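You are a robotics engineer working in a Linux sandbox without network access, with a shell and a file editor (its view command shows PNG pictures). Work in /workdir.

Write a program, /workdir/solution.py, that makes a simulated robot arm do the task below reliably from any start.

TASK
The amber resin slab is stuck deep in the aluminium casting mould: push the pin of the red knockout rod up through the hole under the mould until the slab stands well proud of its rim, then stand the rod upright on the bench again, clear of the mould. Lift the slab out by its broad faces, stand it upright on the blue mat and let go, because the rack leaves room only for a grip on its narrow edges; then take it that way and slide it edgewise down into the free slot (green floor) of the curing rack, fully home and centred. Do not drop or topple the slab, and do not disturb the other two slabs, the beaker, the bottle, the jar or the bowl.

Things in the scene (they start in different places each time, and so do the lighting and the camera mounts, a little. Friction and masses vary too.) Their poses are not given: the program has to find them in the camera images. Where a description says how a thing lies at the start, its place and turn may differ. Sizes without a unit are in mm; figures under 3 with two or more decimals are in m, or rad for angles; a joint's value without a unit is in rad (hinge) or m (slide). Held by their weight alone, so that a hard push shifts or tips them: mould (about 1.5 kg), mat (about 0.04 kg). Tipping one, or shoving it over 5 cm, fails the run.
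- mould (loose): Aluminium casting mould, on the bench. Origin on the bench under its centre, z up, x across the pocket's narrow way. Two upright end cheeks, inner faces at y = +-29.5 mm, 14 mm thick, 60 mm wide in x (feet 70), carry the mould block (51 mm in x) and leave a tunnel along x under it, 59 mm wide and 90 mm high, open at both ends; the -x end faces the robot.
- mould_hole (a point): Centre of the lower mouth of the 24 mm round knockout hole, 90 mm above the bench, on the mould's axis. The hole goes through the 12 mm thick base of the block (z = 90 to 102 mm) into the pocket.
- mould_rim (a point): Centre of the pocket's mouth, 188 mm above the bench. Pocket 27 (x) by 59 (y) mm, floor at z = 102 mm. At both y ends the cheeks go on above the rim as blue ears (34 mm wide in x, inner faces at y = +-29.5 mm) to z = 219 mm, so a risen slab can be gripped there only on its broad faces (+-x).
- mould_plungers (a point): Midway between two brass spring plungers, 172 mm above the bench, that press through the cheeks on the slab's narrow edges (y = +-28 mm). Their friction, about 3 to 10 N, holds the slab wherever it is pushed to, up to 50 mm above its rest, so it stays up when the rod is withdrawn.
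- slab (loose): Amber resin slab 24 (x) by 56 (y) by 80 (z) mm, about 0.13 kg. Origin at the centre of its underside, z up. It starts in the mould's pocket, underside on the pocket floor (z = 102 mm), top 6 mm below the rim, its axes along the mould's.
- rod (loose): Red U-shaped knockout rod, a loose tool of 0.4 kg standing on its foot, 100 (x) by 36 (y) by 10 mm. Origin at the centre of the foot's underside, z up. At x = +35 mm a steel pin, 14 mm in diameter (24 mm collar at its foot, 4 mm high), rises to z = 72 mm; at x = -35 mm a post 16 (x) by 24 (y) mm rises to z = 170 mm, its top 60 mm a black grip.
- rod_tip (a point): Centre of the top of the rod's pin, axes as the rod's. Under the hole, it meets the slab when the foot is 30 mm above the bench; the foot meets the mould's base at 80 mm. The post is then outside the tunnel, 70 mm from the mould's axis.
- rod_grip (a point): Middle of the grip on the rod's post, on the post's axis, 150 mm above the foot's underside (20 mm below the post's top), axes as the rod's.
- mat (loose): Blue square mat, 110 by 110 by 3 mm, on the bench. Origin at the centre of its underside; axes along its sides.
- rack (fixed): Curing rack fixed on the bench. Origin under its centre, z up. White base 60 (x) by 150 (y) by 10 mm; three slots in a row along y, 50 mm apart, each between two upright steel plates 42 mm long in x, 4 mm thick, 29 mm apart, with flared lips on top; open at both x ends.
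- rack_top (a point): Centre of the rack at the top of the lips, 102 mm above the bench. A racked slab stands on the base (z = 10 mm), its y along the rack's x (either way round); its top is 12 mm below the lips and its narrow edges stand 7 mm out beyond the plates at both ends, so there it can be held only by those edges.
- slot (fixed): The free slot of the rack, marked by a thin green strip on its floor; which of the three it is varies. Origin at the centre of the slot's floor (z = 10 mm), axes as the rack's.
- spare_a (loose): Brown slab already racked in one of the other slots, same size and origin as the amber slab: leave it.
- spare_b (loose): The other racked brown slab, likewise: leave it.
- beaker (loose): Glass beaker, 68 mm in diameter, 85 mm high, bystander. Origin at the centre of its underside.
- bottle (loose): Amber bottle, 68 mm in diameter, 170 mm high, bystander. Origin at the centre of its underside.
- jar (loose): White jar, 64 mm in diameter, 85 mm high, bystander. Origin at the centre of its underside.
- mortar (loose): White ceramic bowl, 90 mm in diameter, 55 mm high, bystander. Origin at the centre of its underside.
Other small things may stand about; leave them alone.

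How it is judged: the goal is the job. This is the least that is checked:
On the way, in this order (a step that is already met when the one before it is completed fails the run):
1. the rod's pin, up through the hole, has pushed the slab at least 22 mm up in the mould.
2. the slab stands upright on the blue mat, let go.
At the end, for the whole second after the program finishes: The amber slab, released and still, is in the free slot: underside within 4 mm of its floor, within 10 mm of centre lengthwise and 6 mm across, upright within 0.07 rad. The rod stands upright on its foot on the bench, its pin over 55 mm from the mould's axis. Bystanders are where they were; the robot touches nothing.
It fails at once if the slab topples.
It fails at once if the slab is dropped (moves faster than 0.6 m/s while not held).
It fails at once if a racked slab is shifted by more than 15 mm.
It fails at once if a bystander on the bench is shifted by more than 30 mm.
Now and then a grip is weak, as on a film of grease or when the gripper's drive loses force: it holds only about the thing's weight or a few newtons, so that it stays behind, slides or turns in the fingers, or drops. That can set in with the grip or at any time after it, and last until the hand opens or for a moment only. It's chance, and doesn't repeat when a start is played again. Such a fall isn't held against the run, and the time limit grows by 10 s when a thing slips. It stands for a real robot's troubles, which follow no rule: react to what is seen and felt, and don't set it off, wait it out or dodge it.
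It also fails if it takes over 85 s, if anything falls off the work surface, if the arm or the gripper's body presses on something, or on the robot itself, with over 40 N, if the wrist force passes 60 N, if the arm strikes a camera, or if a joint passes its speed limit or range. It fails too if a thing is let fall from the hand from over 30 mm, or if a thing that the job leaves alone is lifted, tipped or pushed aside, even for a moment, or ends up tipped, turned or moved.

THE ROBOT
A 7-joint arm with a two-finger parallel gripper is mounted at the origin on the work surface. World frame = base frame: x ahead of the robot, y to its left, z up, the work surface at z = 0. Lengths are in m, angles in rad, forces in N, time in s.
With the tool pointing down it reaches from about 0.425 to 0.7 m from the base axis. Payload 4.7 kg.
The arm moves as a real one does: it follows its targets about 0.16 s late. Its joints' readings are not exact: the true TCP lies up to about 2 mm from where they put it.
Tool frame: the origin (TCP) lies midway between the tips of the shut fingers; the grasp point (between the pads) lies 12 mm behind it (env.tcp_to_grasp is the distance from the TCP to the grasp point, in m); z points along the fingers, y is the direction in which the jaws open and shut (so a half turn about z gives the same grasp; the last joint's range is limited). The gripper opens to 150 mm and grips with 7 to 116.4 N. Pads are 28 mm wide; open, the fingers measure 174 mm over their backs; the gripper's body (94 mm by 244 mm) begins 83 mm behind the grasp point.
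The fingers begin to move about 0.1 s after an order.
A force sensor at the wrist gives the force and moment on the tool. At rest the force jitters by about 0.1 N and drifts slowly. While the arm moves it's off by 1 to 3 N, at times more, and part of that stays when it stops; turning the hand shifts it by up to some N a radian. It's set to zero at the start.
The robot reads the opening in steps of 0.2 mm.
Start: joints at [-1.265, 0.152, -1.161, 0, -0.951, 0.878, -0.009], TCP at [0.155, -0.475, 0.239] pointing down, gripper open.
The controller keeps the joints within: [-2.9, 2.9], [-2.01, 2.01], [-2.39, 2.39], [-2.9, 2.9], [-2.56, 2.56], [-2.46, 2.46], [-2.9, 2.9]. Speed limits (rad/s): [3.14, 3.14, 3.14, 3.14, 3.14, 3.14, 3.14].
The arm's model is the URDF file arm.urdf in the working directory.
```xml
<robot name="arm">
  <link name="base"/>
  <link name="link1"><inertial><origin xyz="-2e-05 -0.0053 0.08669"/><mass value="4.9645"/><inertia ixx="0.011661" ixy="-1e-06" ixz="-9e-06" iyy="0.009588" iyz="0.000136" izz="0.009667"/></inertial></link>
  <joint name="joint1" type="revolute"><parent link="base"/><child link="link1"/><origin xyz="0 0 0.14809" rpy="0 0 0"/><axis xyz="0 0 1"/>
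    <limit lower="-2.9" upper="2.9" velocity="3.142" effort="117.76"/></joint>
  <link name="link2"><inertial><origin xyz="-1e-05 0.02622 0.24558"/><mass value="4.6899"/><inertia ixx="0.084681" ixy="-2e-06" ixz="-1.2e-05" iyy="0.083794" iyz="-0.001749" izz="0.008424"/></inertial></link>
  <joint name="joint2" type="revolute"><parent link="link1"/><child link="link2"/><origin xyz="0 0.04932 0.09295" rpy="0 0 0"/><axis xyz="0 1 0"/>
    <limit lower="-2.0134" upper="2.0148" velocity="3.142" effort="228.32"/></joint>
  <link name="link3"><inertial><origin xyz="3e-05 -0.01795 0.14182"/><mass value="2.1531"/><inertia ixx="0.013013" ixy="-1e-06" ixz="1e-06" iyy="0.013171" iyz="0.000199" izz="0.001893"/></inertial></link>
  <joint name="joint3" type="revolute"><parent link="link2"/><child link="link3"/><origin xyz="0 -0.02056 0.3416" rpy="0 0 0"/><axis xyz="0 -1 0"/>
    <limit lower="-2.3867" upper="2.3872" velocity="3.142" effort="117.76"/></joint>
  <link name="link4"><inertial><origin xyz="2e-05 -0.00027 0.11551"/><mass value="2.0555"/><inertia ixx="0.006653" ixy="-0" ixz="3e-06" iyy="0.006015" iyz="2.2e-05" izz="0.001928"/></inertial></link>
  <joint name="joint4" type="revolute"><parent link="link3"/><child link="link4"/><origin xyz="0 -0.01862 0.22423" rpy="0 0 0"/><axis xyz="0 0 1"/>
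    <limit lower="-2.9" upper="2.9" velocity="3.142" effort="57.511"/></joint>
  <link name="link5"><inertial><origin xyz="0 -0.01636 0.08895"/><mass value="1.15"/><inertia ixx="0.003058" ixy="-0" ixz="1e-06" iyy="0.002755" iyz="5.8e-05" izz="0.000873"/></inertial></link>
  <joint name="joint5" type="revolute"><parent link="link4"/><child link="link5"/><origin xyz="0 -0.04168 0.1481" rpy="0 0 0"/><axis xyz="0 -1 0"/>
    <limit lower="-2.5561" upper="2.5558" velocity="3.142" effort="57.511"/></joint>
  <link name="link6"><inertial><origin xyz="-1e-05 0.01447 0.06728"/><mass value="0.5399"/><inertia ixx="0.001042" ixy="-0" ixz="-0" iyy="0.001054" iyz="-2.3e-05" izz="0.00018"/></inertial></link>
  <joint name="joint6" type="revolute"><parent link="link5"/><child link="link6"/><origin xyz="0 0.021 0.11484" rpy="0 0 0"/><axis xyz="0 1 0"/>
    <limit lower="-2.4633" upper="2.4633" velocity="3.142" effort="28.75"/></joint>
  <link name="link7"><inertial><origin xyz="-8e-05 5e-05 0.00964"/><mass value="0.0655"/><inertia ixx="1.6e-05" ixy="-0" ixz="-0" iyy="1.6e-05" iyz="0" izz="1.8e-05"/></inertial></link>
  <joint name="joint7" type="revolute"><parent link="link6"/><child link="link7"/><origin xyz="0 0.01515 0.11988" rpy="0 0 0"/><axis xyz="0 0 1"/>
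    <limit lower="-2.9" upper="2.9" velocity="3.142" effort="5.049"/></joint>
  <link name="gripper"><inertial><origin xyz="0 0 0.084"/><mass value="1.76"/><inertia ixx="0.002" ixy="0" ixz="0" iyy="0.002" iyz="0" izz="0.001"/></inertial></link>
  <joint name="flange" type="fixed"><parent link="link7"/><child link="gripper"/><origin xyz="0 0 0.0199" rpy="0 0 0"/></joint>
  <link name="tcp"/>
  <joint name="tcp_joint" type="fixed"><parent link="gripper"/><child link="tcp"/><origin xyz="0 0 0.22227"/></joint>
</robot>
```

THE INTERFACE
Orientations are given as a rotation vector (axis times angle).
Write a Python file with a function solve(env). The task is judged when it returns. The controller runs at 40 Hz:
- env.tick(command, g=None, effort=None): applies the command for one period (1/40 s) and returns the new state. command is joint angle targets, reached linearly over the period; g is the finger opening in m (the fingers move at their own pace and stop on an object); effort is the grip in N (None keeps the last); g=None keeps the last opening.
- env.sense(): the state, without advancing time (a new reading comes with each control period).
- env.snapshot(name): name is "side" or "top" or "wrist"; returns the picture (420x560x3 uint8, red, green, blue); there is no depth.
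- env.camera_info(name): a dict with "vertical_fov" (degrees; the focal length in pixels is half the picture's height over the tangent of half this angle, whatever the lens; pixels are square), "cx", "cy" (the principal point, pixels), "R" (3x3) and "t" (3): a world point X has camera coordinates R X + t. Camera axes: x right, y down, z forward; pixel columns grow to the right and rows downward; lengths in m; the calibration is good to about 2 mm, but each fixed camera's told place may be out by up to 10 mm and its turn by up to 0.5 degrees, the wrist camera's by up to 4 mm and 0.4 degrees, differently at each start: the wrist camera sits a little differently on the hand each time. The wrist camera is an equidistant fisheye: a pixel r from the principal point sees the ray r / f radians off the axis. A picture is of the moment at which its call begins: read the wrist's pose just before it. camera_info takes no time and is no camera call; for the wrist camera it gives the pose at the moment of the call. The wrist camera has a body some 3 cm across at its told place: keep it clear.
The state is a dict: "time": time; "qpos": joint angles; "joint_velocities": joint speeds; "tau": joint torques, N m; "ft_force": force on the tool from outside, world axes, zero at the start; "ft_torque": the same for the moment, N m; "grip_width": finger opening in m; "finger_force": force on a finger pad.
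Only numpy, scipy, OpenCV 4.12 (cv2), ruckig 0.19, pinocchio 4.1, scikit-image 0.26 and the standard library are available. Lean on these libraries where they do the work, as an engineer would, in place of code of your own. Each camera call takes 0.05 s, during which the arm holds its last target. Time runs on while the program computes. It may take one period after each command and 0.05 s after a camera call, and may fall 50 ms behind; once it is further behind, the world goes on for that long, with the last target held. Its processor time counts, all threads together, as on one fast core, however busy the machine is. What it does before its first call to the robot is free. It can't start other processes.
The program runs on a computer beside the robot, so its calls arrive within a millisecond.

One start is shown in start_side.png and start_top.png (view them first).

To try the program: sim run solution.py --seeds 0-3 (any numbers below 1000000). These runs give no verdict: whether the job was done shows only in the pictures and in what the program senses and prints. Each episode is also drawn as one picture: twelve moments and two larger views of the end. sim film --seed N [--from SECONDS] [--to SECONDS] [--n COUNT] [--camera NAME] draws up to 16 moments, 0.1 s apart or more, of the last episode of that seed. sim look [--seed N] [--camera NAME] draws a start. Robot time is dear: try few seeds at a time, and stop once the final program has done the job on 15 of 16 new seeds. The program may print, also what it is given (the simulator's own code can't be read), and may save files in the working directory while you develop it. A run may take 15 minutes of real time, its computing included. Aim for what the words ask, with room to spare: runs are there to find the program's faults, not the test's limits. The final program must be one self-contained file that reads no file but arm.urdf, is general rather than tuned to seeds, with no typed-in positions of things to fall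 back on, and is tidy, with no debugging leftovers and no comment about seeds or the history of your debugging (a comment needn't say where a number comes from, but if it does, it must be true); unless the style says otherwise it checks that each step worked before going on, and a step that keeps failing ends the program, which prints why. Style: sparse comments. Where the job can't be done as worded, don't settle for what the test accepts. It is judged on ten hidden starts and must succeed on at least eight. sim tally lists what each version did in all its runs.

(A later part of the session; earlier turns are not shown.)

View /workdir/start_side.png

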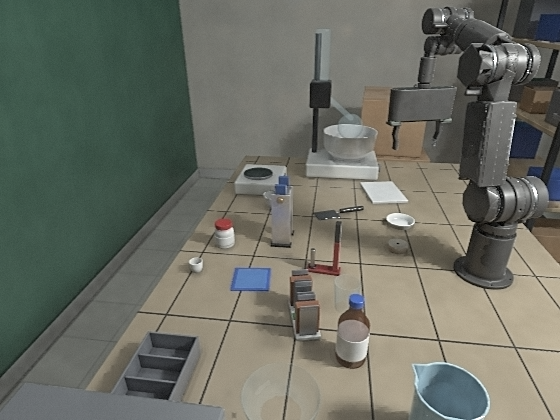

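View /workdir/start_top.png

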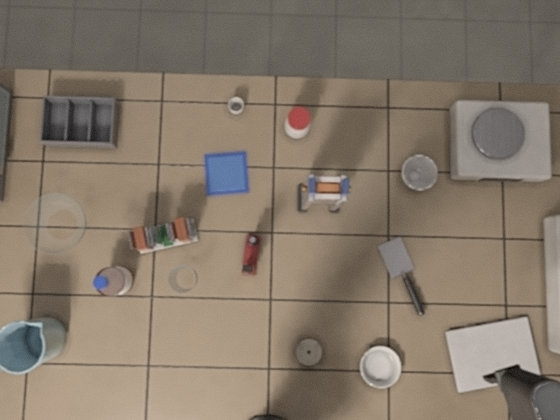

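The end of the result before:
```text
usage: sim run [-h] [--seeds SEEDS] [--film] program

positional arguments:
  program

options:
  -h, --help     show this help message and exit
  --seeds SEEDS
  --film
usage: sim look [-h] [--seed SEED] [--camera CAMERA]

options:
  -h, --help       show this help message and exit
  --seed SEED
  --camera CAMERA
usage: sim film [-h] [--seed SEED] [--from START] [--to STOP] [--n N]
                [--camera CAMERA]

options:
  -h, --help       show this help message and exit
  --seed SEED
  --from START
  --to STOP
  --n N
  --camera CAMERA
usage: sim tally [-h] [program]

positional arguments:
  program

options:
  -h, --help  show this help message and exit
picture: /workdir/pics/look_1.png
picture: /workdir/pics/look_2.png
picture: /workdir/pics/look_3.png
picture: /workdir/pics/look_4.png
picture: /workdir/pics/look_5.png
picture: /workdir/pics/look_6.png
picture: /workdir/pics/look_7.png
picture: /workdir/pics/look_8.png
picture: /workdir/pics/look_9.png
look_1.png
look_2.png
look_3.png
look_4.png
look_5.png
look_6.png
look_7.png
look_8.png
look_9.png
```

```bash
cd /workdir; python -c "
import cv2,numpy as np
I=[cv2.imread(f'pics/look_{i}.png') for i in range(1,10)]
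print([i.shape for i in I])
cv2.imwrite('pics/m.png',np.vstack([np.hstack(I[3*r:3*r+3]) for r in range(3)]))"
```

View /workdir/pics/m.png

```text
[(420, 560, 3), (420, 560, 3), (420, 560, 3), (420, 560, 3), (420, 560, 3), (420, 560, 3), (420, 560, 3), (420, 560, 3), (420, 560, 3)]
```

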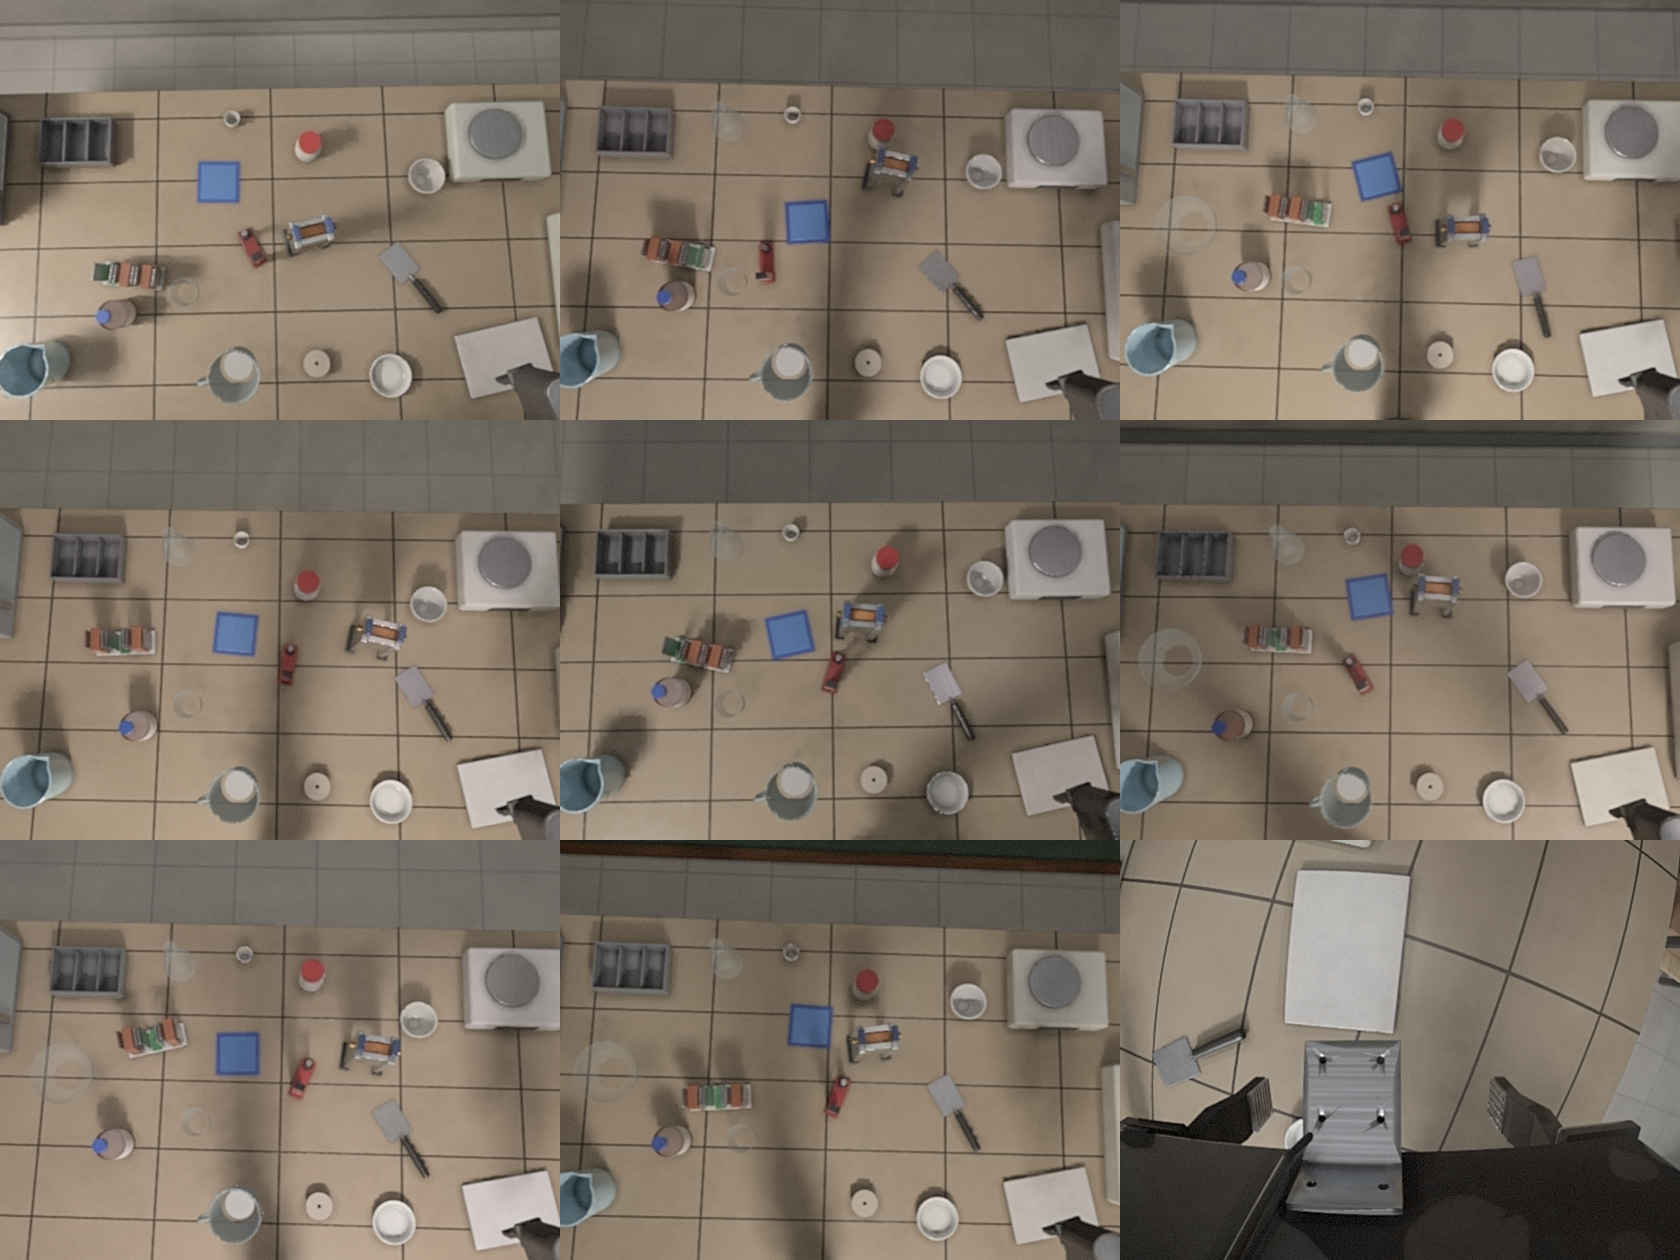

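```bash
cd /workdir; mkdir -p dev data; cat > dev/p0.py <<'E'
import numpy as np, pinocchio as pin, pickle,os
def solve(env):
    np.set_printoptions(precision=4,suppress=True)
    m=pin.buildModelFromUrdf('arm.urdf');d=m.createData()
    s=env.sense();print(s, env.tcp_to_grasp,[a for a in dir(env) if a[0]!='_'])
    pin.framesForwardKinematics(m,d,np.array(s['qpos']));T=d.oMf[m.getFrameId('tcp')].homogeneous;print(T)
    for n in ['top','side','wrist']:
        c=env.camera_info(n);R=np.array(c['R']);t=np.array(c['t']);print(n,c,-R.T@t)
    C=np.eye(4);C[:3,:3]=R.T;C[:3,3]=-R.T@t
    print(np.linalg.inv(T)@C)
E
sim run dev/p0.py --seeds 1; ls pics
```

```text
seed 1: ran (1.3 s)
  peaks (forces smoothed over 0.04 s; joint_speed as a share of its limit): {'wrist_N': 0.1, 'joint_speed': 0.0}
  printed:
    {'time': 0.0, 'qpos': array([-1.266 ,  0.1584, -1.1609,  0.0045, -0.9562,  0.8781, -0.0093]), 'joint_velocities': array([-0.0019,  0.0002,  0.004 ,  0.0018,  0.0015,  0.0014,  0.0011]), 'tau': array([ -0.0563, -28.7202,  34.6875,  -0.8461,   2.8372,   0.1946,
             0.0624]), 'ft_force': array([0., 0., 0.]), 'ft_torque': array([ 0.0058, -0.0133,  0.0039]), 'finger_force': 0.0, 'grip_width': 0.149868} 0.0115 ['IKError', 'camera_info', 'sense', 'snapshot', 'tcp_to_grasp', 'tick']
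    [[-0.3101  0.9507  0.0005  0.1556]
     [ 0.9506  0.3101  0.0127 -0.4727]
     [ 0.012   0.0044 -0.9999  0.2346]
     [ 0.      0.      0.      1.    ]]
    top {'vertical_fov': 45.375502018504314, 'cx': 269.03348287952804, 'cy': 207.61921978501172, 'R': array([[-0.0198, -0.9998, -0.0065],
           [-0.9878,  0.0206, -0.1547],
           [ 0.1548,  0.0034, -0.9879]]), 't': array([0.0359, 0.608 , 1.1985])} [0.4158 0.0194 1.2783]
    side {'vertical_fov': 57.503243280383664, 'cx': 280.12367036391566, 'cy': 216.59329652713984, 'R': array([[-0.9944, -0.1042, -0.018 ],
           [-0.0349,  0.4841, -0.8743],
           [ 0.0999, -0.8688, -0.485 ]]), 't': array([0.5999, 0.1244, 1.1704])} [0.484  1.0191 0.6872]
    wrist {'vertical_fov': 65.70646984690485, 'cx': 275.5507123427698, 'cy': 212.3578094134629, 'R': array([[-0.9504, -0.3111, -0.003 ],
           [-0.3007,  0.9162,  0.265 ],
           [-0.0797,  0.2527, -0.9643]]), 't': array([-0.0094,  0.4449,  0.5747])} [ 0.1706 -0.5558  0.4363]
    [[-0.001   0.9674  0.2534 -0.0812]
     [-1.     -0.0006 -0.0017 -0.0106]
     [-0.0014 -0.2534  0.9674 -0.2027]
     [ 0.      0.      0.      1.    ]]
1 run
look_1.png
look_2.png
look_3.png
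look_4.png
look_5.png
look_6.png
look_7.png
look_8.png
look_9.png
m.png
```

```bash
cd /workdir; for s in 1 2 3 4 5 6 7 8; do cp pics/look_$s.png data/top_$s.png; done; for s in $(seq 9 30); do f=$(sim look --seed $s --camera top | cut -d' ' -f2); mv $f data/top_$s.png; done; for s in 2 3 4; do f=$(sim look --seed $s --camera wrist | cut -d' ' -f2); mv $f data/w_$s.png; done; cp pics/look_9.png data/w_1.png
python -c "
import cv2,numpy as np
I=[cv2.imread(f'data/top_{i}.png')[90:340,60:430] for i in range(9,29)]
cv2.imwrite('pics/m.png',np.vstack([np.hstack(I[5*r:5*r+5]) for r in range(4)]))
I=[cv2.imread(f'data/w_{i}.png') for i in range(1,5)]
cv2.imwrite('pics/m2.png',np.vstack([np.hstack(I[2*r:2*r+2]) for r in range(2)]))
cv2.imwrite('pics/m3.png',cv2.resize(cv2.imread('data/top_2.png')[90:340,60:430],None,fx=4,fy=4,interpolation=cv2.INTER_CUBIC))
"
```

View /workdir/pics/m.png

View /workdir/pics/m2.png

View /workdir/pics/m3.png

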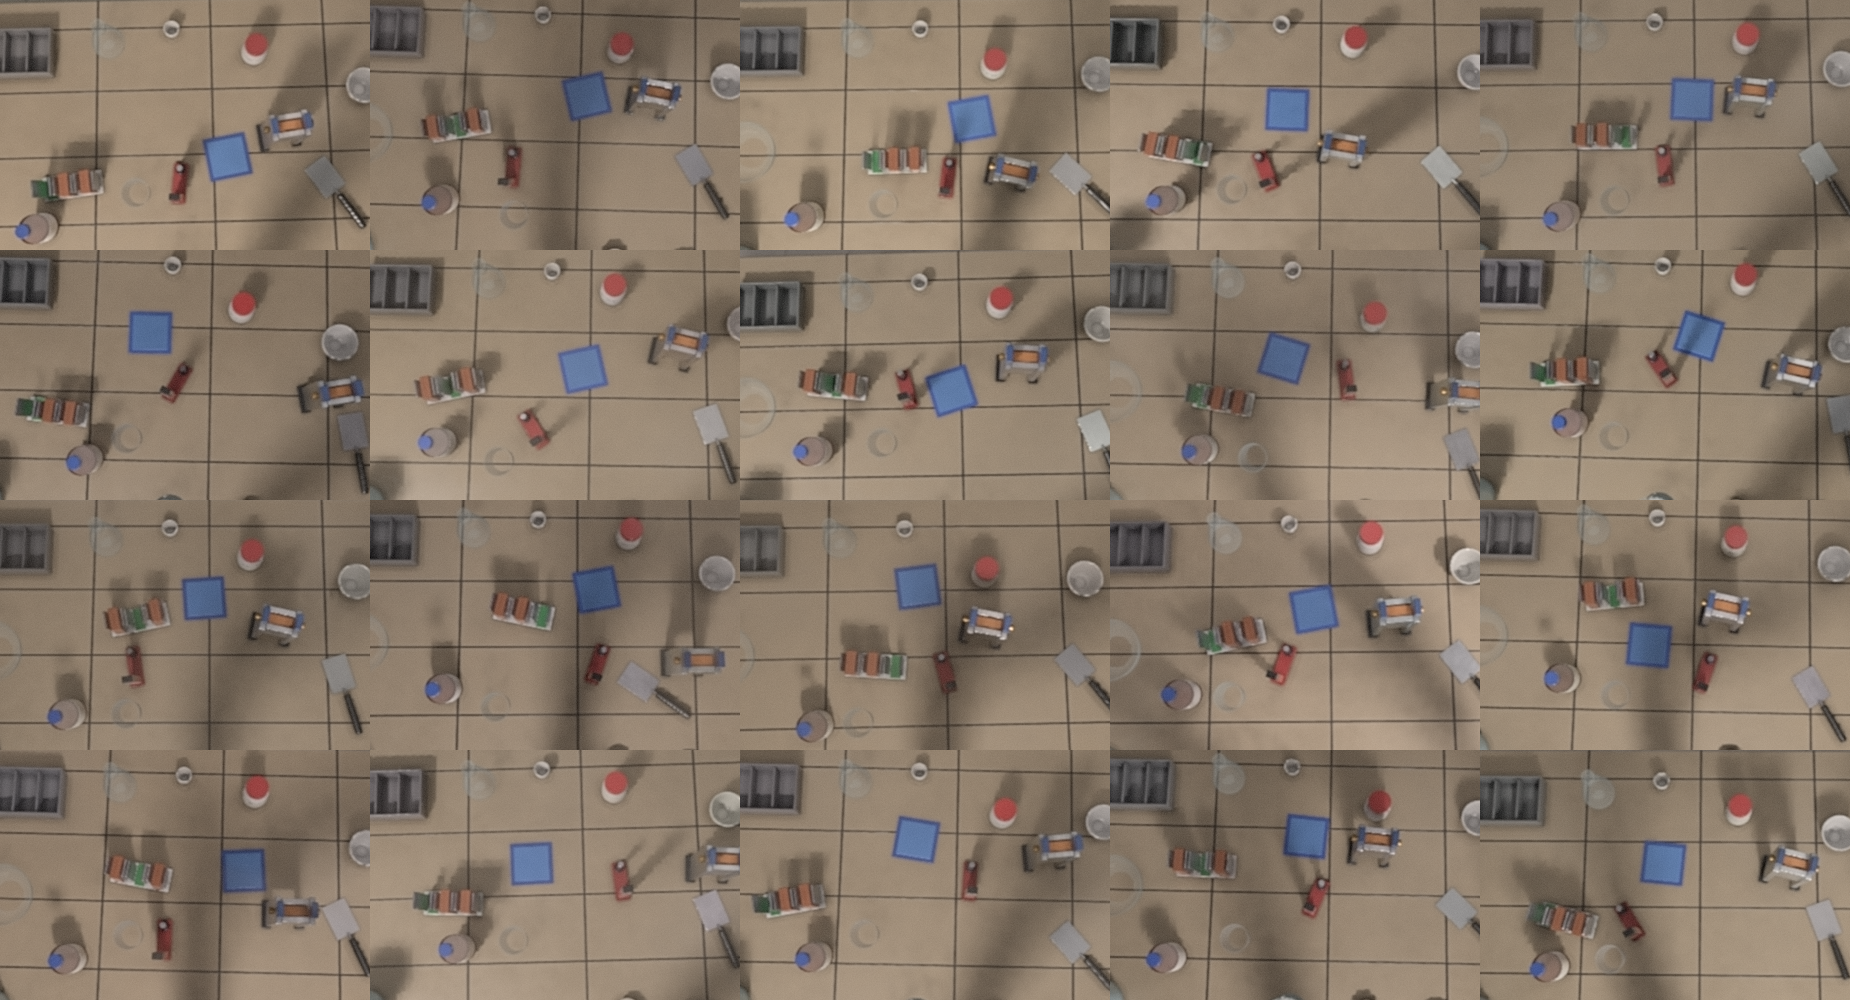

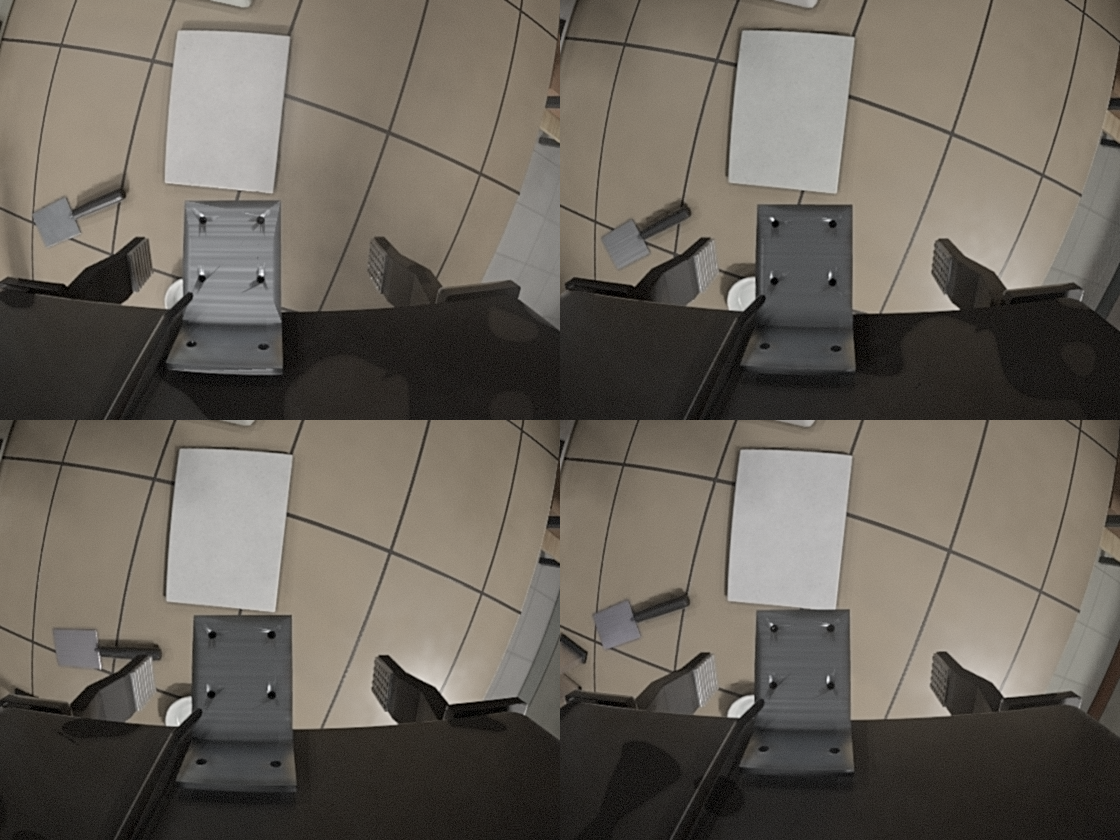

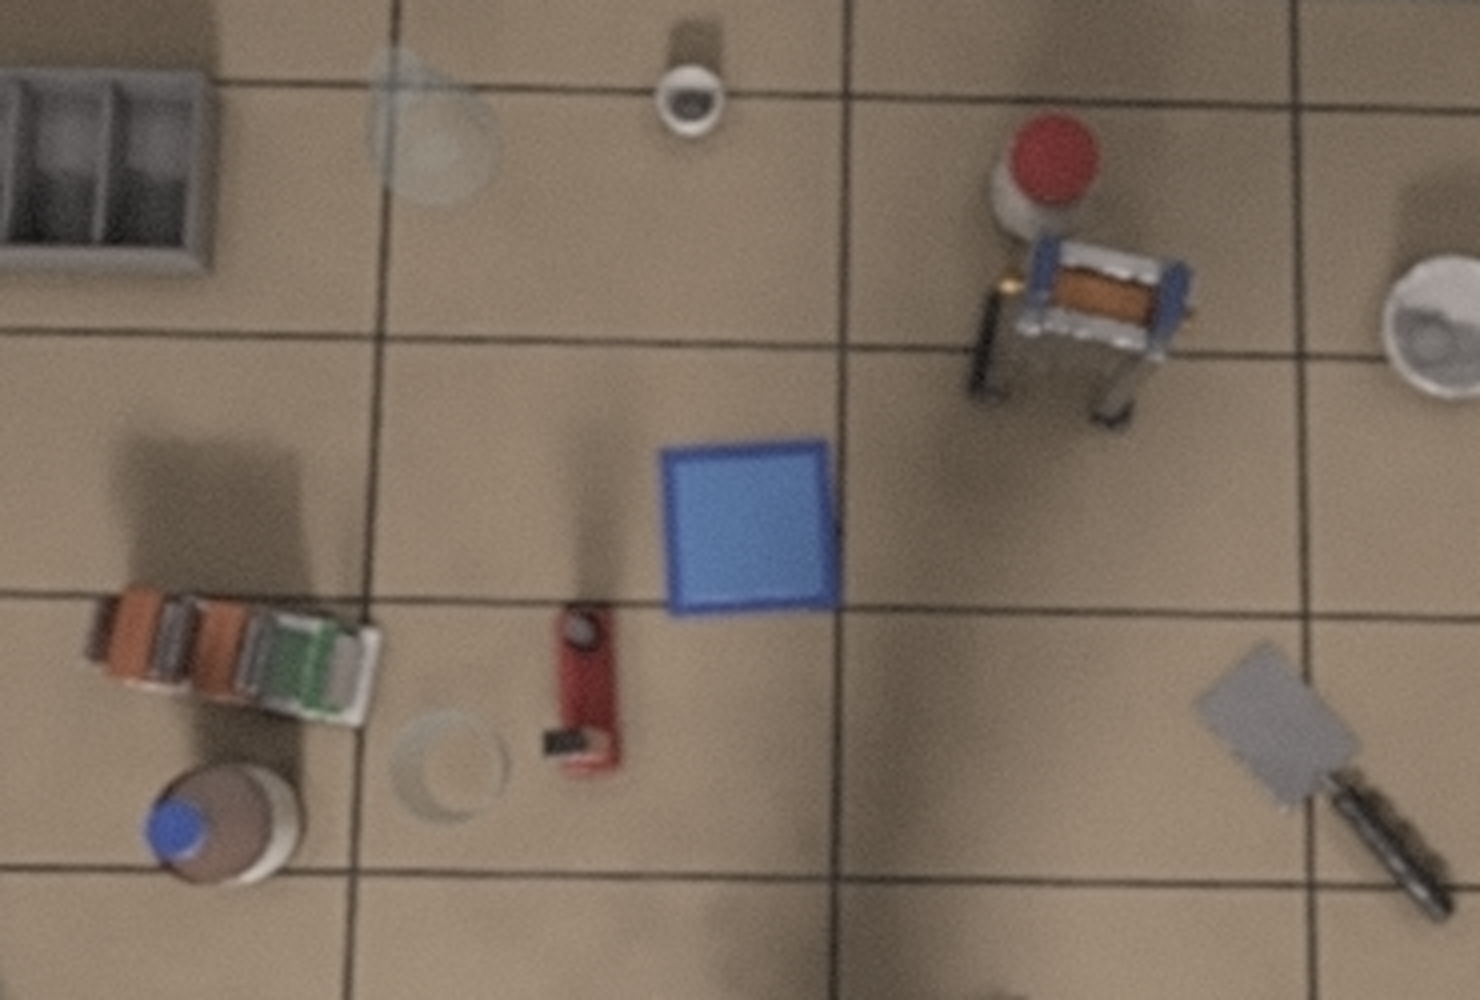

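```bash
cd /workdir; cat > dev/base.py <<'E'
import cv2
import numpy as np
import pinocchio as pin
from scipy.optimize import least_squares
from scipy.spatial.transform import Rotation
cv2.setNumThreads(1)
DT = 1 / 40
def rz(a): return Rotation.from_euler('z', a).as_matrix()
def frame(p, R=np.eye(3)):
    T = np.eye(4); T[:3, :3], T[:3, 3] = R, p
    return T
def down(yaw): return rz(yaw) @ np.diag([-1., 1., -1.])
def apply(T, P): return np.asarray(P, float) @ T[:3, :3].T + T[:3, 3]
class Cam:
    def __init__(s, info, fish):
        s.f = 210 / np.tan(np.radians(info['vertical_fov']) / 2); s.c = np.array([info['cx'], info['cy']])
        R = np.array(info['R']); s.T = frame(-R.T @ info['t'], R.T); s.fish = fish
    def project(s, P):
        X = (P - s.T[:3, 3]) @ s.T[:3, :3]
        if not s.fish: return s.c + s.f * X[..., :2] / X[..., 2:]
        r = np.linalg.norm(X[..., :2], axis=-1, keepdims=True) + 1e-12
        return s.c + s.f * np.arctan2(r, X[..., 2:]) * X[..., :2] / r
    def plane(s, uv, z):
        d = (np.asarray(uv, float) - s.c) / s.f
        if s.fish:
            r = np.linalg.norm(d, axis=-1, keepdims=True) + 1e-12
            d = np.concatenate([d / r * np.sin(r), np.cos(r)], -1)
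        else: d = np.concatenate([d, np.ones_like(d[..., :1])], -1)
        d = d @ s.T[:3, :3].T
        return s.T[:3, 3] + d * (z - s.T[2, 3]) / d[..., 2:]
class Arm:
    def __init__(s, env):
        s.env = env; s.m = pin.buildModelFromUrdf('arm.urdf'); s.d = s.m.createData(); s.id = s.m.getFrameId('tcp')
        s.s = env.sense(); s.q = np.array(s.s['qpos']); s.T = s.fk(s.q); s.log=[]
    def fk(s, q):
        pin.framesForwardKinematics(s.m, s.d, np.asarray(q)); return s.d.oMf[s.id].homogeneous.copy()
    def ik(s, T, q):
        q = q.copy()
        for i in range(30):
            F = s.fk(q)
            e = np.r_[T[:3, 3] - F[:3, 3], pin.log3(T[:3, :3] @ F[:3, :3].T)]
            if i and np.abs(e).max() < 1e-6: break
            J = pin.computeFrameJacobian(s.m, s.d, q, s.id, pin.LOCAL_WORLD_ALIGNED)
            Ji = np.linalg.pinv(J)
            q += Ji @ e
        return q
    def tick(s, g=None, e=None):
        s.s = s.env.tick(s.q, g, e); s.log.append((s.q.copy(), s.s))
    def move(s, T, v=.4, w=1.5):
        A = s.T; r = pin.log3(T[:3, :3] @ A[:3, :3].T); d = T[:3, 3] - A[:3, 3]
        n = int(max(1.875 * np.linalg.norm(d) / v, 1.875 * np.linalg.norm(r) / w, .5) / DT)
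        for u in np.arange(1, n + 1) / n:
            u = u ** 3 * (10 - 15 * u + 6 * u * u)
            s.T = frame(A[:3, 3] + u * d, pin.exp3(u * r) @ A[:3, :3]); s.q = s.ik(s.T, s.q); s.tick()
    def wait(s, t, g=None, e=None):
        for _ in range(int(t / DT)): s.tick(g, e)
def masks(img):
    I = cv2.GaussianBlur(img.astype(np.float32), (0, 0), .8) + 4
    L = np.log(I); a = L[..., 0] - L[..., 1]; b = L[..., 1] - L[..., 2]
    return a, b
def blobs(m, amin):
    n, lab, st, c = cv2.connectedComponentsWithStats(m.astype(np.uint8))
    return [np.argwhere(lab == i)[:, ::-1].astype(float) for i in range(1, n) if st[i, 4] >= amin]
def coarse(img, cam):
    a, b = masks(img)
    blue = blobs((a + b < -.3)&(b<-.15), 12); red = blobs((a > .6) & (b < .25), 100); green = blobs((a < -.15) & (b > .05), 20)
    mat = max(blue, key=len); mat = cam.plane(mat, .003).mean(0)
    E = [cam.plane(x, .219).mean(0) for x in blue if len(x) < 200]
    p, q = min(((p, q) for p in E for q in E if p[1] > q[1]), key=lambda t: abs(np.linalg.norm(t[0] - t[1]) - .073))
    mould = np.r_[(p + q)[:2] / 2, np.arctan2(q[0] - p[0], p[1] - q[1])]
    rack = cam.plane(max(green, key=len), .04).mean(0)
    R = [cam.plane(x, .01)[:, :2] for x in red]
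    r = max(R, key=lambda x: np.linalg.eigvalsh(np.cov(x.T))[1]*(np.linalg.norm(x.mean(0)-rack[:2])>.07)*(np.linalg.norm(x.mean(0)-mould[:2])>.05))
    v = np.linalg.eigh(np.cov(r.T))[1][:, 1]
    return dict(mat=mat, mould=mould, rack=rack, rod=np.r_[r.mean(0), np.arctan(v[1] / v[0])])
E
cat dev/base.py > dev/p1.py; cat >> dev/p1.py <<'E'
import pickle,glob
def solve(env):
    np.set_printoptions(precision=4,suppress=True)
    A=Arm(env); V=[]
    def snap(n,tag):
        s=env.sense();i=env.camera_info(n);V.append(dict(tag=tag,name=n,info=i,T=A.fk(s['qpos']),img=env.snapshot(n),q=s['qpos'],cmd=A.T))
    snap('top','top');snap('side','side');snap('wrist','start')
    c=coarse(V[0]['img'],Cam(V[0]['info'],False));print(c)
    A.move(frame([.40,-.3,.31],down(-.5)),.6)
    def view(o,cz,yaw,back,tag):
        p=np.r_[c[o][:2],cz]-rz(yaw)@[back,0,0]
        A.move(frame(p,down(yaw)),.6,2.5);A.wait(.5);snap('wrist',tag)
        C=Cam(V[-1]['info'],True).T
        print(tag,A.q,(V[-1]['T']-A.T)[:3,3]*1000,(np.linalg.inv(V[-1]['T'])@C)[:3,3]*1000,A.s['ft_force'])
    y=c['mould'][2]
    view('mould',.25,y,.09,'mould0')
    view('mould',.25,y+1.57,.09,'mould1')
    view('mould',.25,y-1.57,.09,'mould2')
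    view('mould',.25,y,.15,'mould3')
    view('rod',.25,c['rod'][2],.09,'rod0')
    view('rod',.245,c['rod'][2],.035,'rod1')
    view('mat',.25,0,.09,'mat')
    view('rack',.22,0,.09,'rack0')
    view('rack',.20,1.57,.09,'rack1')
    pickle.dump((V,c,A.log),open('data/v%d.pk'%len(glob.glob('data/v*.pk')),'wb'))
E
cat > dev/t0.py <<'E'
import sys;sys.path.insert(0,'dev')
from base import *
np.set_printoptions(precision=3,suppress=True)
info={'vertical_fov': 45.3755, 'cx': 269.03, 'cy': 207.6, 'R': np.array([[-0.0198, -0.9998, -0.0065],[-0.9878,  0.0206, -0.1547],[ 0.1548,  0.0034, -0.9879]]), 't': np.array([0.0359, 0.608 , 1.1985])}
for s in range(1,31):
    c=coarse(cv2.imread(f'data/top_{s}.png')[...,::-1],Cam(info,False));print(s,*c.values(),np.linalg.norm(c['mat'][:2]-c['mould'][:2]).round(3))
E
python dev/t0.py
```

```text
1 [0.687 0.154 0.003] [ 0.536 -0.068  0.19 ] [0.457 0.43  0.04 ] [ 0.787 -0.085  0.04 ] 0.269
2 [0.58  0.08  0.003] [0.538 0.106 0.476] [0.496 0.353 0.04 ] [0.48  0.183 0.116] 0.049
3 [0.699 0.055 0.003] [0.491 0.117 0.214] [0.599 0.206 0.04 ] [ 0.819 -0.146 -0.427] 0.216
Traceback (most recent call last):
  File "/workdir/dev/t0.py", line 6, in <module>
    c=coarse(cv2.imread(f'data/top_{s}.png')[...,::-1],Cam(info,False));print(s,*c.values(),np.linalg.norm(c['mat'][:2]-c['mould'][:2]).round(3))
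  File "/workdir/dev/base.py", line 69, in coarse
    p, q = min(((p, q) for p in E for q in E if p[1] > q[1]), key=lambda t: abs(np.linalg.norm(t[0] - t[1]) - .073))
           ~~~^^^^^^^^^^^^^^^^^^^^^^^^^^^^^^^^^^^^^^^^^^^^^^^^^^^^^^^^^^^^^^^^^^^^^^^^^^^^^^^^^^^^^^^^^^^^^^^^^^^^^^
ValueError: min() iterable argument is empty
```

```bash
cd /workdir; cat > dev/t1.py <<'E'
import sys;sys.path.insert(0,'dev')
from base import *
O=[]
for s in [2,4,15,17]:
    im=cv2.imread(f'data/top_{s}.png')[...,::-1]
    a,b=masks(im);a0,b0=np.median(a[100:]),np.median(b[100:]);print(a0,b0)
    c=lambda x:x[90:340,60:440]
    g=lambda x:cv2.applyColorMap(np.clip(128+128*c(x),0,255).astype(np.uint8),cv2.COLORMAP_TURBO)
    O.append(np.hstack([c(im)[...,::-1],g(a),g(b)]))
    if s==2:
        for n,(u,v) in dict(ear=(320,159),ear2=(352,163),slab=(335,163),rim=(337,154),mat=(247,220),rod=(207,258),lid=(323,129),brown=(94,248),brown2=(114,252),green=(139,255),cap=(103,297),bot=(118,295)).items():print(n,im[v,u],a[v,u].round(2),b[v,u].round(2))
cv2.imwrite('pics/m.png',cv2.resize(np.vstack(O),None,fx=1.5,fy=1.5))
E
python dev/t1.py
```

View /workdir/pics/m.png

```text
0.12255287 0.15110373
ear [61 64 82] -0.02 -0.23
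ear2 [64 68 88] -0.05 -0.24
slab [123  85  60] 0.35 0.32
rim [147 141 139] 0.04 0.02
mat [ 85 111 152] -0.26 -0.31
rod [104  50  49] 0.74 0.02
lid [104  46  45] 0.75 0.02
brown [140  93  73] 0.41 0.24
brown2 [110  70  53] 0.43 0.24
green [74 93 73] -0.21 0.22
cap [ 67  83 143] -0.2 -0.51
bot [109  90  82] 0.18 0.09
0.12008047 0.15696597
0.1128943 0.14767838
0.11334586 0.14005208
```

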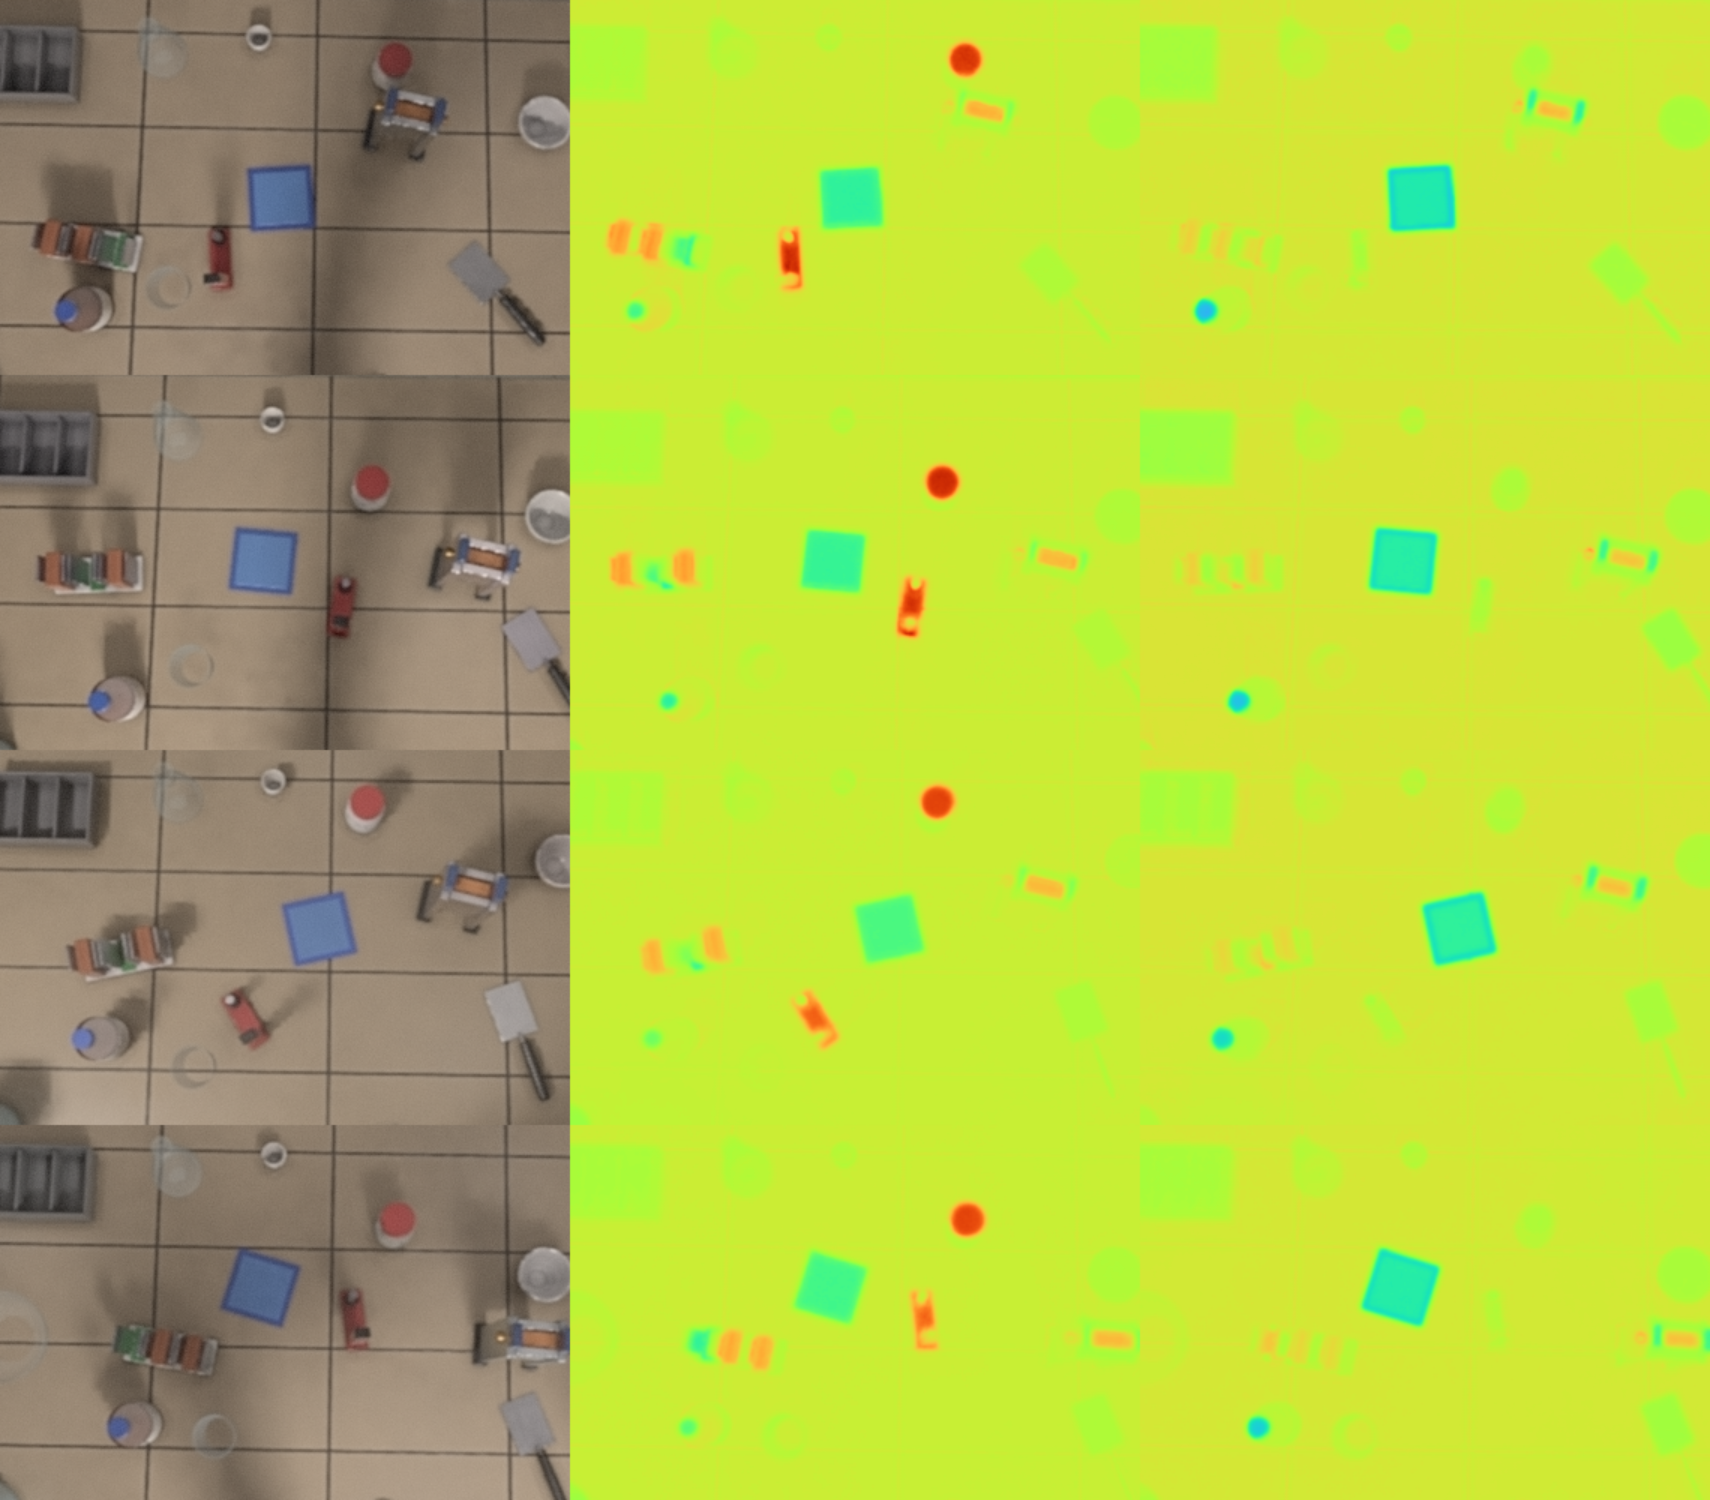

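```bash
cd /workdir; python - <<'E'
s=open('dev/base.py').read()
s=s[:s.index('def masks')]+'''
from scipy.ndimage import map_coordinates
from scipy.optimize import minimize
def masks(img):
    L = np.log(cv2.GaussianBlur(img.astype(np.float32), (0, 0), .7) + 4)
    return L[..., 0] - L[..., 1], L[..., 1] - L[..., 2]
def ramp(x,lo,hi): return np.clip((x-lo)/(hi-lo),0,1)
def classes(img):
    a,b=masks(img)
    return dict(blue=ramp(b,-.02,-.2)*ramp(a,.2,.1),red=ramp(a,.25,.45)*ramp(b/np.maximum(a,.1),.4,.25),
      amber=ramp(a,.2,.32)*ramp(b/np.maximum(a,.1),.25,.4),green=ramp(a,0,-.12)*ramp(b,0.02,.1))
def patch(x,y,z,w,l):
    return np.array([[x+u*w/2,y+v*l/2,z] for u in np.linspace(-.8,.8,5) for v in np.linspace(-.8,.8,5)])/1000
def ring(x,y,z,w,l):
    t=np.linspace(-1,1,7)
    return np.array([[x+u*w/2,y+v*l/2,z] for u in t for v in t if max(abs(u),abs(v))==1])/1000
def tmpl(cam,C,parts,cls,z,yaws,offs=(0,0,0)):
    n,lab,st,cen=cv2.connectedComponentsWithStats((C[cls]>.5).astype(np.uint8))
    def score(X):
        c,s=np.cos(X[:,2:]),np.sin(X[:,2:]);t=0
        for k,w,P in parts:
            W=np.stack([X[:,:1]+c*P[:,0]-s*P[:,1],X[:,1:2]+s*P[:,0]+c*P[:,1],0*c+P[:,2]],-1)
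            uv=cam.project(W);t=t+w*map_coordinates(C[k],[uv[...,1],uv[...,0]],order=1).mean(1)
        return t
    g=np.arange(-2,3)*.005
    X=np.array([[*(cam.plane(c,z)-rz(y)@offs)[:2],y] for c,a in zip(cen[1:],st[1:,4]) if a>25 for y in yaws])
    X=(X[:,None]+[[u,v,0] for u in g for v in g]).reshape(-1,3)
    x=X[score(X).argmax()]
    r=minimize(lambda x:-score(x[None])[0],x,method='Nelder-Mead',options=dict(initial_simplex=x+np.r_[np.zeros((1,3)),np.diag([.003,.003,.08])],xatol=1e-3,fatol=1e-3))
    return np.r_[r.x,-r.fun]
def coarse(img,cam):
    C=classes(img);o={}
    Y=np.arange(-1.5,1.5,.15)
    o['mat']=tmpl(cam,C,[('blue',1,patch(0,0,3,125,125)),('blue',-1,ring(0,0,3,120,120))],'blue',.003,np.arange(-.75,.8,.15))
    o['mould']=tmpl(cam,C,[('amber',.5,patch(0,0,182,24,56)),('amber',-.5,ring(0,0,182,32,64)),('blue',.25,patch(0,36.5,219,34,14)),('blue',.25,patch(0,-36.5,219,34,14))],'amber',.182,Y)
    o['rod']=tmpl(cam,C,[('red',.5,patch(0,0,10,50,36)),('red',.5,ring(0,0,10,92,30)),('red',-1,ring(0,0,10,112,48)),('red',-.3,patch(35,0,10,14,14))],'red',.01,np.arange(-3.15,3.1,.15))
    R=[]
    for k in (-1,0,1):
        ys=[50*j for j in (-1,0,1) if j!=k]
        p=[('amber',w,f(0,y,90,*d)) for y in ys for w,f,d in ((.35,patch,(56,24)),(-.25,ring,(64,32)))]+[('green',.3,patch(0,50*k,10,56,20))]
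        R.append(np.r_[tmpl(cam,C,p,'amber',.09,Y,(0,ys[0]/1000,0)),k])
    o['rack']=max(R,key=lambda r:r[3])
    o['bottle']=tmpl(cam,C,[('blue',1,patch(0,0,170,26,26)),('blue',-2,ring(0,0,170,50,50))],'blue',.17,[0])
    return o
'''
open('dev/base.py','w').write(s)
t=open('dev/p1.py').read()
t=t[t.index('import pickle'):].replace("view('rack',.22,0,.09,'rack0')","view('rack',.22,c['rack'][2],.09,'rack0')").replace(".20,1.57,",".20,c['rack'][2]+1.57,")
open('dev/p1.py','w').write(s+t)
E
sed -i '$d' dev/t0.py; cat >> dev/t0.py <<'E'
    c=coarse(cv2.imread(f'data/top_{s}.png')[...,::-1],Cam(info,False));r=c['rack']
    d=rz(r[2]).T@np.r_[c['bottle'][:2]-r[:2],0]-[0,.05*r[4],0]
    print(s,*c.values(),np.linalg.norm(c['mat'][:2]-c['mould'][:2]).round(3),d[:2])
E
time python dev/t0.py
```

```text
1 [ 0.687  0.154 -0.038  0.997] [ 0.535 -0.07   0.224  0.786] [0.518 0.072 0.488 0.667] [ 0.451  0.369 -0.105  0.599  1.   ] [ 0.359  0.387 -0.001  0.984] 0.27 [-0.093 -0.042]
2 [0.581 0.08  0.039 0.993] [ 0.684 -0.126 -0.286  0.768] [ 0.479  0.184 -3.096  0.787] [ 0.505  0.394 -0.201  0.694 -1.   ] [0.401 0.388 0.081 0.997] 0.231 [-0.101  0.024]
3 [0.699 0.055 0.243 0.997] [ 0.541 -0.145  0.002  0.723] [ 0.577 -0.    -2.903  0.73 ] [ 0.608  0.25  -0.126  0.838 -1.   ] [0.443 0.356 0.203 0.988] 0.254 [-0.176  0.134]
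4 [ 0.602  0.111 -0.143  0.991] [ 0.572 -0.227 -0.232  0.632] [ 0.526 -0.021  2.975  0.757] [0.584 0.391 0.016 0.683 0.   ] [ 0.378  0.339 -0.034  0.985] 0.339 [-0.207 -0.049]
5 [0.6   0.126 0.227 0.987] [ 0.614 -0.051 -0.126  0.896] [0.5   0.015 2.845 0.744] [ 0.554  0.352 -0.192  0.614  1.   ] [ 0.456  0.4   -0.055  0.997] 0.178 [-0.105 -0.021]
6 [0.699 0.074 0.136 0.991] [ 0.675 -0.086 -0.082  0.621] [ 0.796 -0.04   2.488  0.517] [ 0.587  0.3   -0.057  0.755  0.   ] [ 0.379  0.398 -0.044  0.98 ] 0.162 [-0.214  0.086]
7 [ 0.603  0.105 -0.003  0.981] [ 0.583 -0.212 -0.179  0.754] [ 0.538 -0.059 -0.412  0.746] [0.639 0.32  0.236 0.758 0.   ] [0.382 0.396 0.139 0.998] 0.318 [-0.232  0.134]
8 [ 0.674  0.072 -0.089  0.998] [ 0.609 -0.084  0.098  0.652] [ 0.492  0.006 -0.422  0.798] [0.494 0.298 0.024 0.81  0.   ] [ 0.387  0.398 -0.046  0.988] 0.169 [-0.104  0.102]
9 [ 0.515 -0.02   0.192  0.994] [ 0.568 -0.152  0.14   0.788] [ 0.452  0.102 -0.1    0.702] [0.451 0.37  0.148 0.658 1.   ] [0.351 0.432 0.081 0.981] 0.141 [-0.09   0.026]
10 [0.673 0.004 0.206 0.994] [ 0.641 -0.153 -0.226  0.713] [0.495 0.191 0.064 0.569] [0.597 0.327 0.161 0.754 0.   ] [ 0.41   0.356 -0.02   0.988] 0.16 [-0.18   0.058]
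11 [ 0.613 -0.034  0.163  0.997] [ 0.469 -0.117 -0.244  0.781] [ 0.465  0.031 -0.144  0.656] [0.507 0.16  0.028 0.873 1.   ] [0.375 0.37  0.083 0.99 ] 0.166 [-0.126  0.164]
12 [ 0.64   0.106 -0.067  0.99 ] [ 0.525 -0.03  -0.197  0.844] [0.487 0.164 0.439 0.786] [ 0.54   0.378 -0.183  0.761 -1.   ] [0.413 0.389 0.032 0.997] 0.178 [-0.127  0.038]
13 [ 0.664  0.016 -0.057  0.994] [ 0.647 -0.119 -0.143  0.727] [0.496 0.089 0.102 0.673] [ 0.568  0.234 -0.012  0.877 -1.   ] [0.375 0.329 0.023 0.986] 0.137 [-0.194  0.143]
14 [ 0.712  0.176 -0.022  0.975] [ 0.528 -0.256  0.135  0.82 ] [0.578 0.106 2.591 0.745] [ 0.51   0.406 -0.158  0.642  1.   ] [ 0.388  0.323 -0.019  0.998] 0.469 [-0.108 -0.151]
15 [0.613 0.015 0.209 0.998] [ 0.643 -0.213 -0.264  0.7  ] [0.465 0.144 0.591 0.694] [0.572 0.344 0.194 0.692 0.   ] [0.432 0.364 0.029 0.98 ] 0.23 [-0.133  0.046]
16 [0.556 0.021 0.294 0.995] [ 0.61  -0.144 -0.08   0.853] [0.566 0.134 0.313 0.644] [ 0.574  0.313 -0.088  0.734  0.   ] [0.411 0.352 0.085 0.986] 0.173 [-0.165  0.024]
17 [ 0.643  0.115 -0.315  0.989] [ 0.526 -0.3   -0.098  0.587] [ 0.585 -0.044 -3.001  0.605] [ 0.536  0.272 -0.212  0.711  1.   ] [0.411 0.312 0.127 0.988] 0.431 [-0.131 -0.037]
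18 [ 0.699 -0.003 -0.332  0.989] [ 0.577 -0.214 -0.245  0.664] [ 0.618  0.097 -2.522  0.605] [0.605 0.331 0.051 0.706 1.   ] [ 0.474  0.312 -0.076  0.999] 0.244 [-0.131 -0.063]
19 [0.668 0.037 0.038 0.994] [ 0.579 -0.134 -0.238  0.777] [ 0.785 -0.087 -3.048  0.518] [0.614 0.203 0.195 0.848 0.   ] [0.38  0.364 0.083 0.984] 0.192 [-0.199  0.203]
20 [ 0.689 -0.022  0.159  0.981] [ 0.489 -0.238  0.008  0.521] [ 0.497 -0.02  -0.361  0.81 ] [ 0.629  0.163 -0.213  0.901 -1.   ] [0.438 0.348 0.005 0.999] 0.294 [-0.226  0.191]
21 [0.7   0.104 0.113 0.994] [ 0.575 -0.064 -0.204  0.799] [0.478 0.038 0.242 0.603] [ 0.497  0.209 -0.068  0.873 -1.   ] [ 0.352  0.344 -0.016  0.985] 0.21 [-0.153  0.175]
22 [0.639 0.038 0.17  0.945] [ 0.6   -0.152  0.072  0.764] [ 0.5    0.117 -0.32   0.823] [0.569 0.241 0.227 0.806 1.   ] [0.427 0.356 0.019 0.999] 0.194 [-0.112  0.094]
23 [ 0.548  0.128 -0.106  0.998] [ 0.612 -0.06  -0.229  0.81 ] [ 0.479 -0.014 -0.397  0.757] [0.672 0.217 0.108 0.81  0.   ] [0.462 0.329 0.025 0.998] 0.199 [-0.198  0.134]
24 [ 0.607 -0.063  0.005  0.996] [ 0.49  -0.162 -0.048  0.644] [0.435 0.14  0.01  0.704] [ 0.6    0.201 -0.211  0.826  0.   ] [0.392 0.362 0.053 0.997] 0.154 [-0.238  0.115]
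25 [0.63  0.147 0.032 0.979] [ 0.601 -0.298 -0.052  0.619] [ 0.581 -0.081  0.084  0.633] [ 0.531  0.346 -0.046  0.602  1.   ] [0.415 0.318 0.13  0.968] 0.446 [-0.115 -0.083]
26 [ 0.692  0.109 -0.188  0.999] [ 0.632 -0.22   0.049  0.741] [ 0.759 -0.118 -3.14   0.52 ] [0.536 0.417 0.164 0.679 1.   ] [ 0.395  0.347 -0.008  0.994] 0.334 [-0.151 -0.097]
27 [ 0.699  0.056 -0.133  0.991] [ 0.649 -0.107 -0.115  0.78 ] [ 0.54   0.034 -0.424  0.832] [ 0.626  0.313 -0.071  0.779  0.   ] [ 0.396  0.388 -0.005  0.998] 0.17 [-0.236  0.058]
28 [ 0.63   0.091 -0.119  0.998] [ 0.595 -0.21  -0.247  0.627] [0.486 0.18  0.552 0.642] [ 0.488  0.336 -0.291  0.662  1.   ] [0.374 0.358 0.029 0.993] 0.303 [-0.115 -0.062]
29 [ 0.676  0.075 -0.187  0.993] [ 0.678 -0.095 -0.11   0.799] [ 0.549 -0.014 -0.053  0.798] [ 0.622  0.284  0.249  0.881 -1.   ] [0.38  0.328 0.129 0.985] 0.17 [-0.223  0.153]
30 [0.621 0.05  0.176 0.988] [ 0.563 -0.208  0.05   0.777] [0.425 0.13  0.621 0.755] [0.553 0.219 0.228 0.767 1.   ] [ 0.389  0.398 -0.048  0.992] 0.265 [-0.119  0.161]

real	0m20.141s
user	0m19.507s
sys	0m1.259s
```

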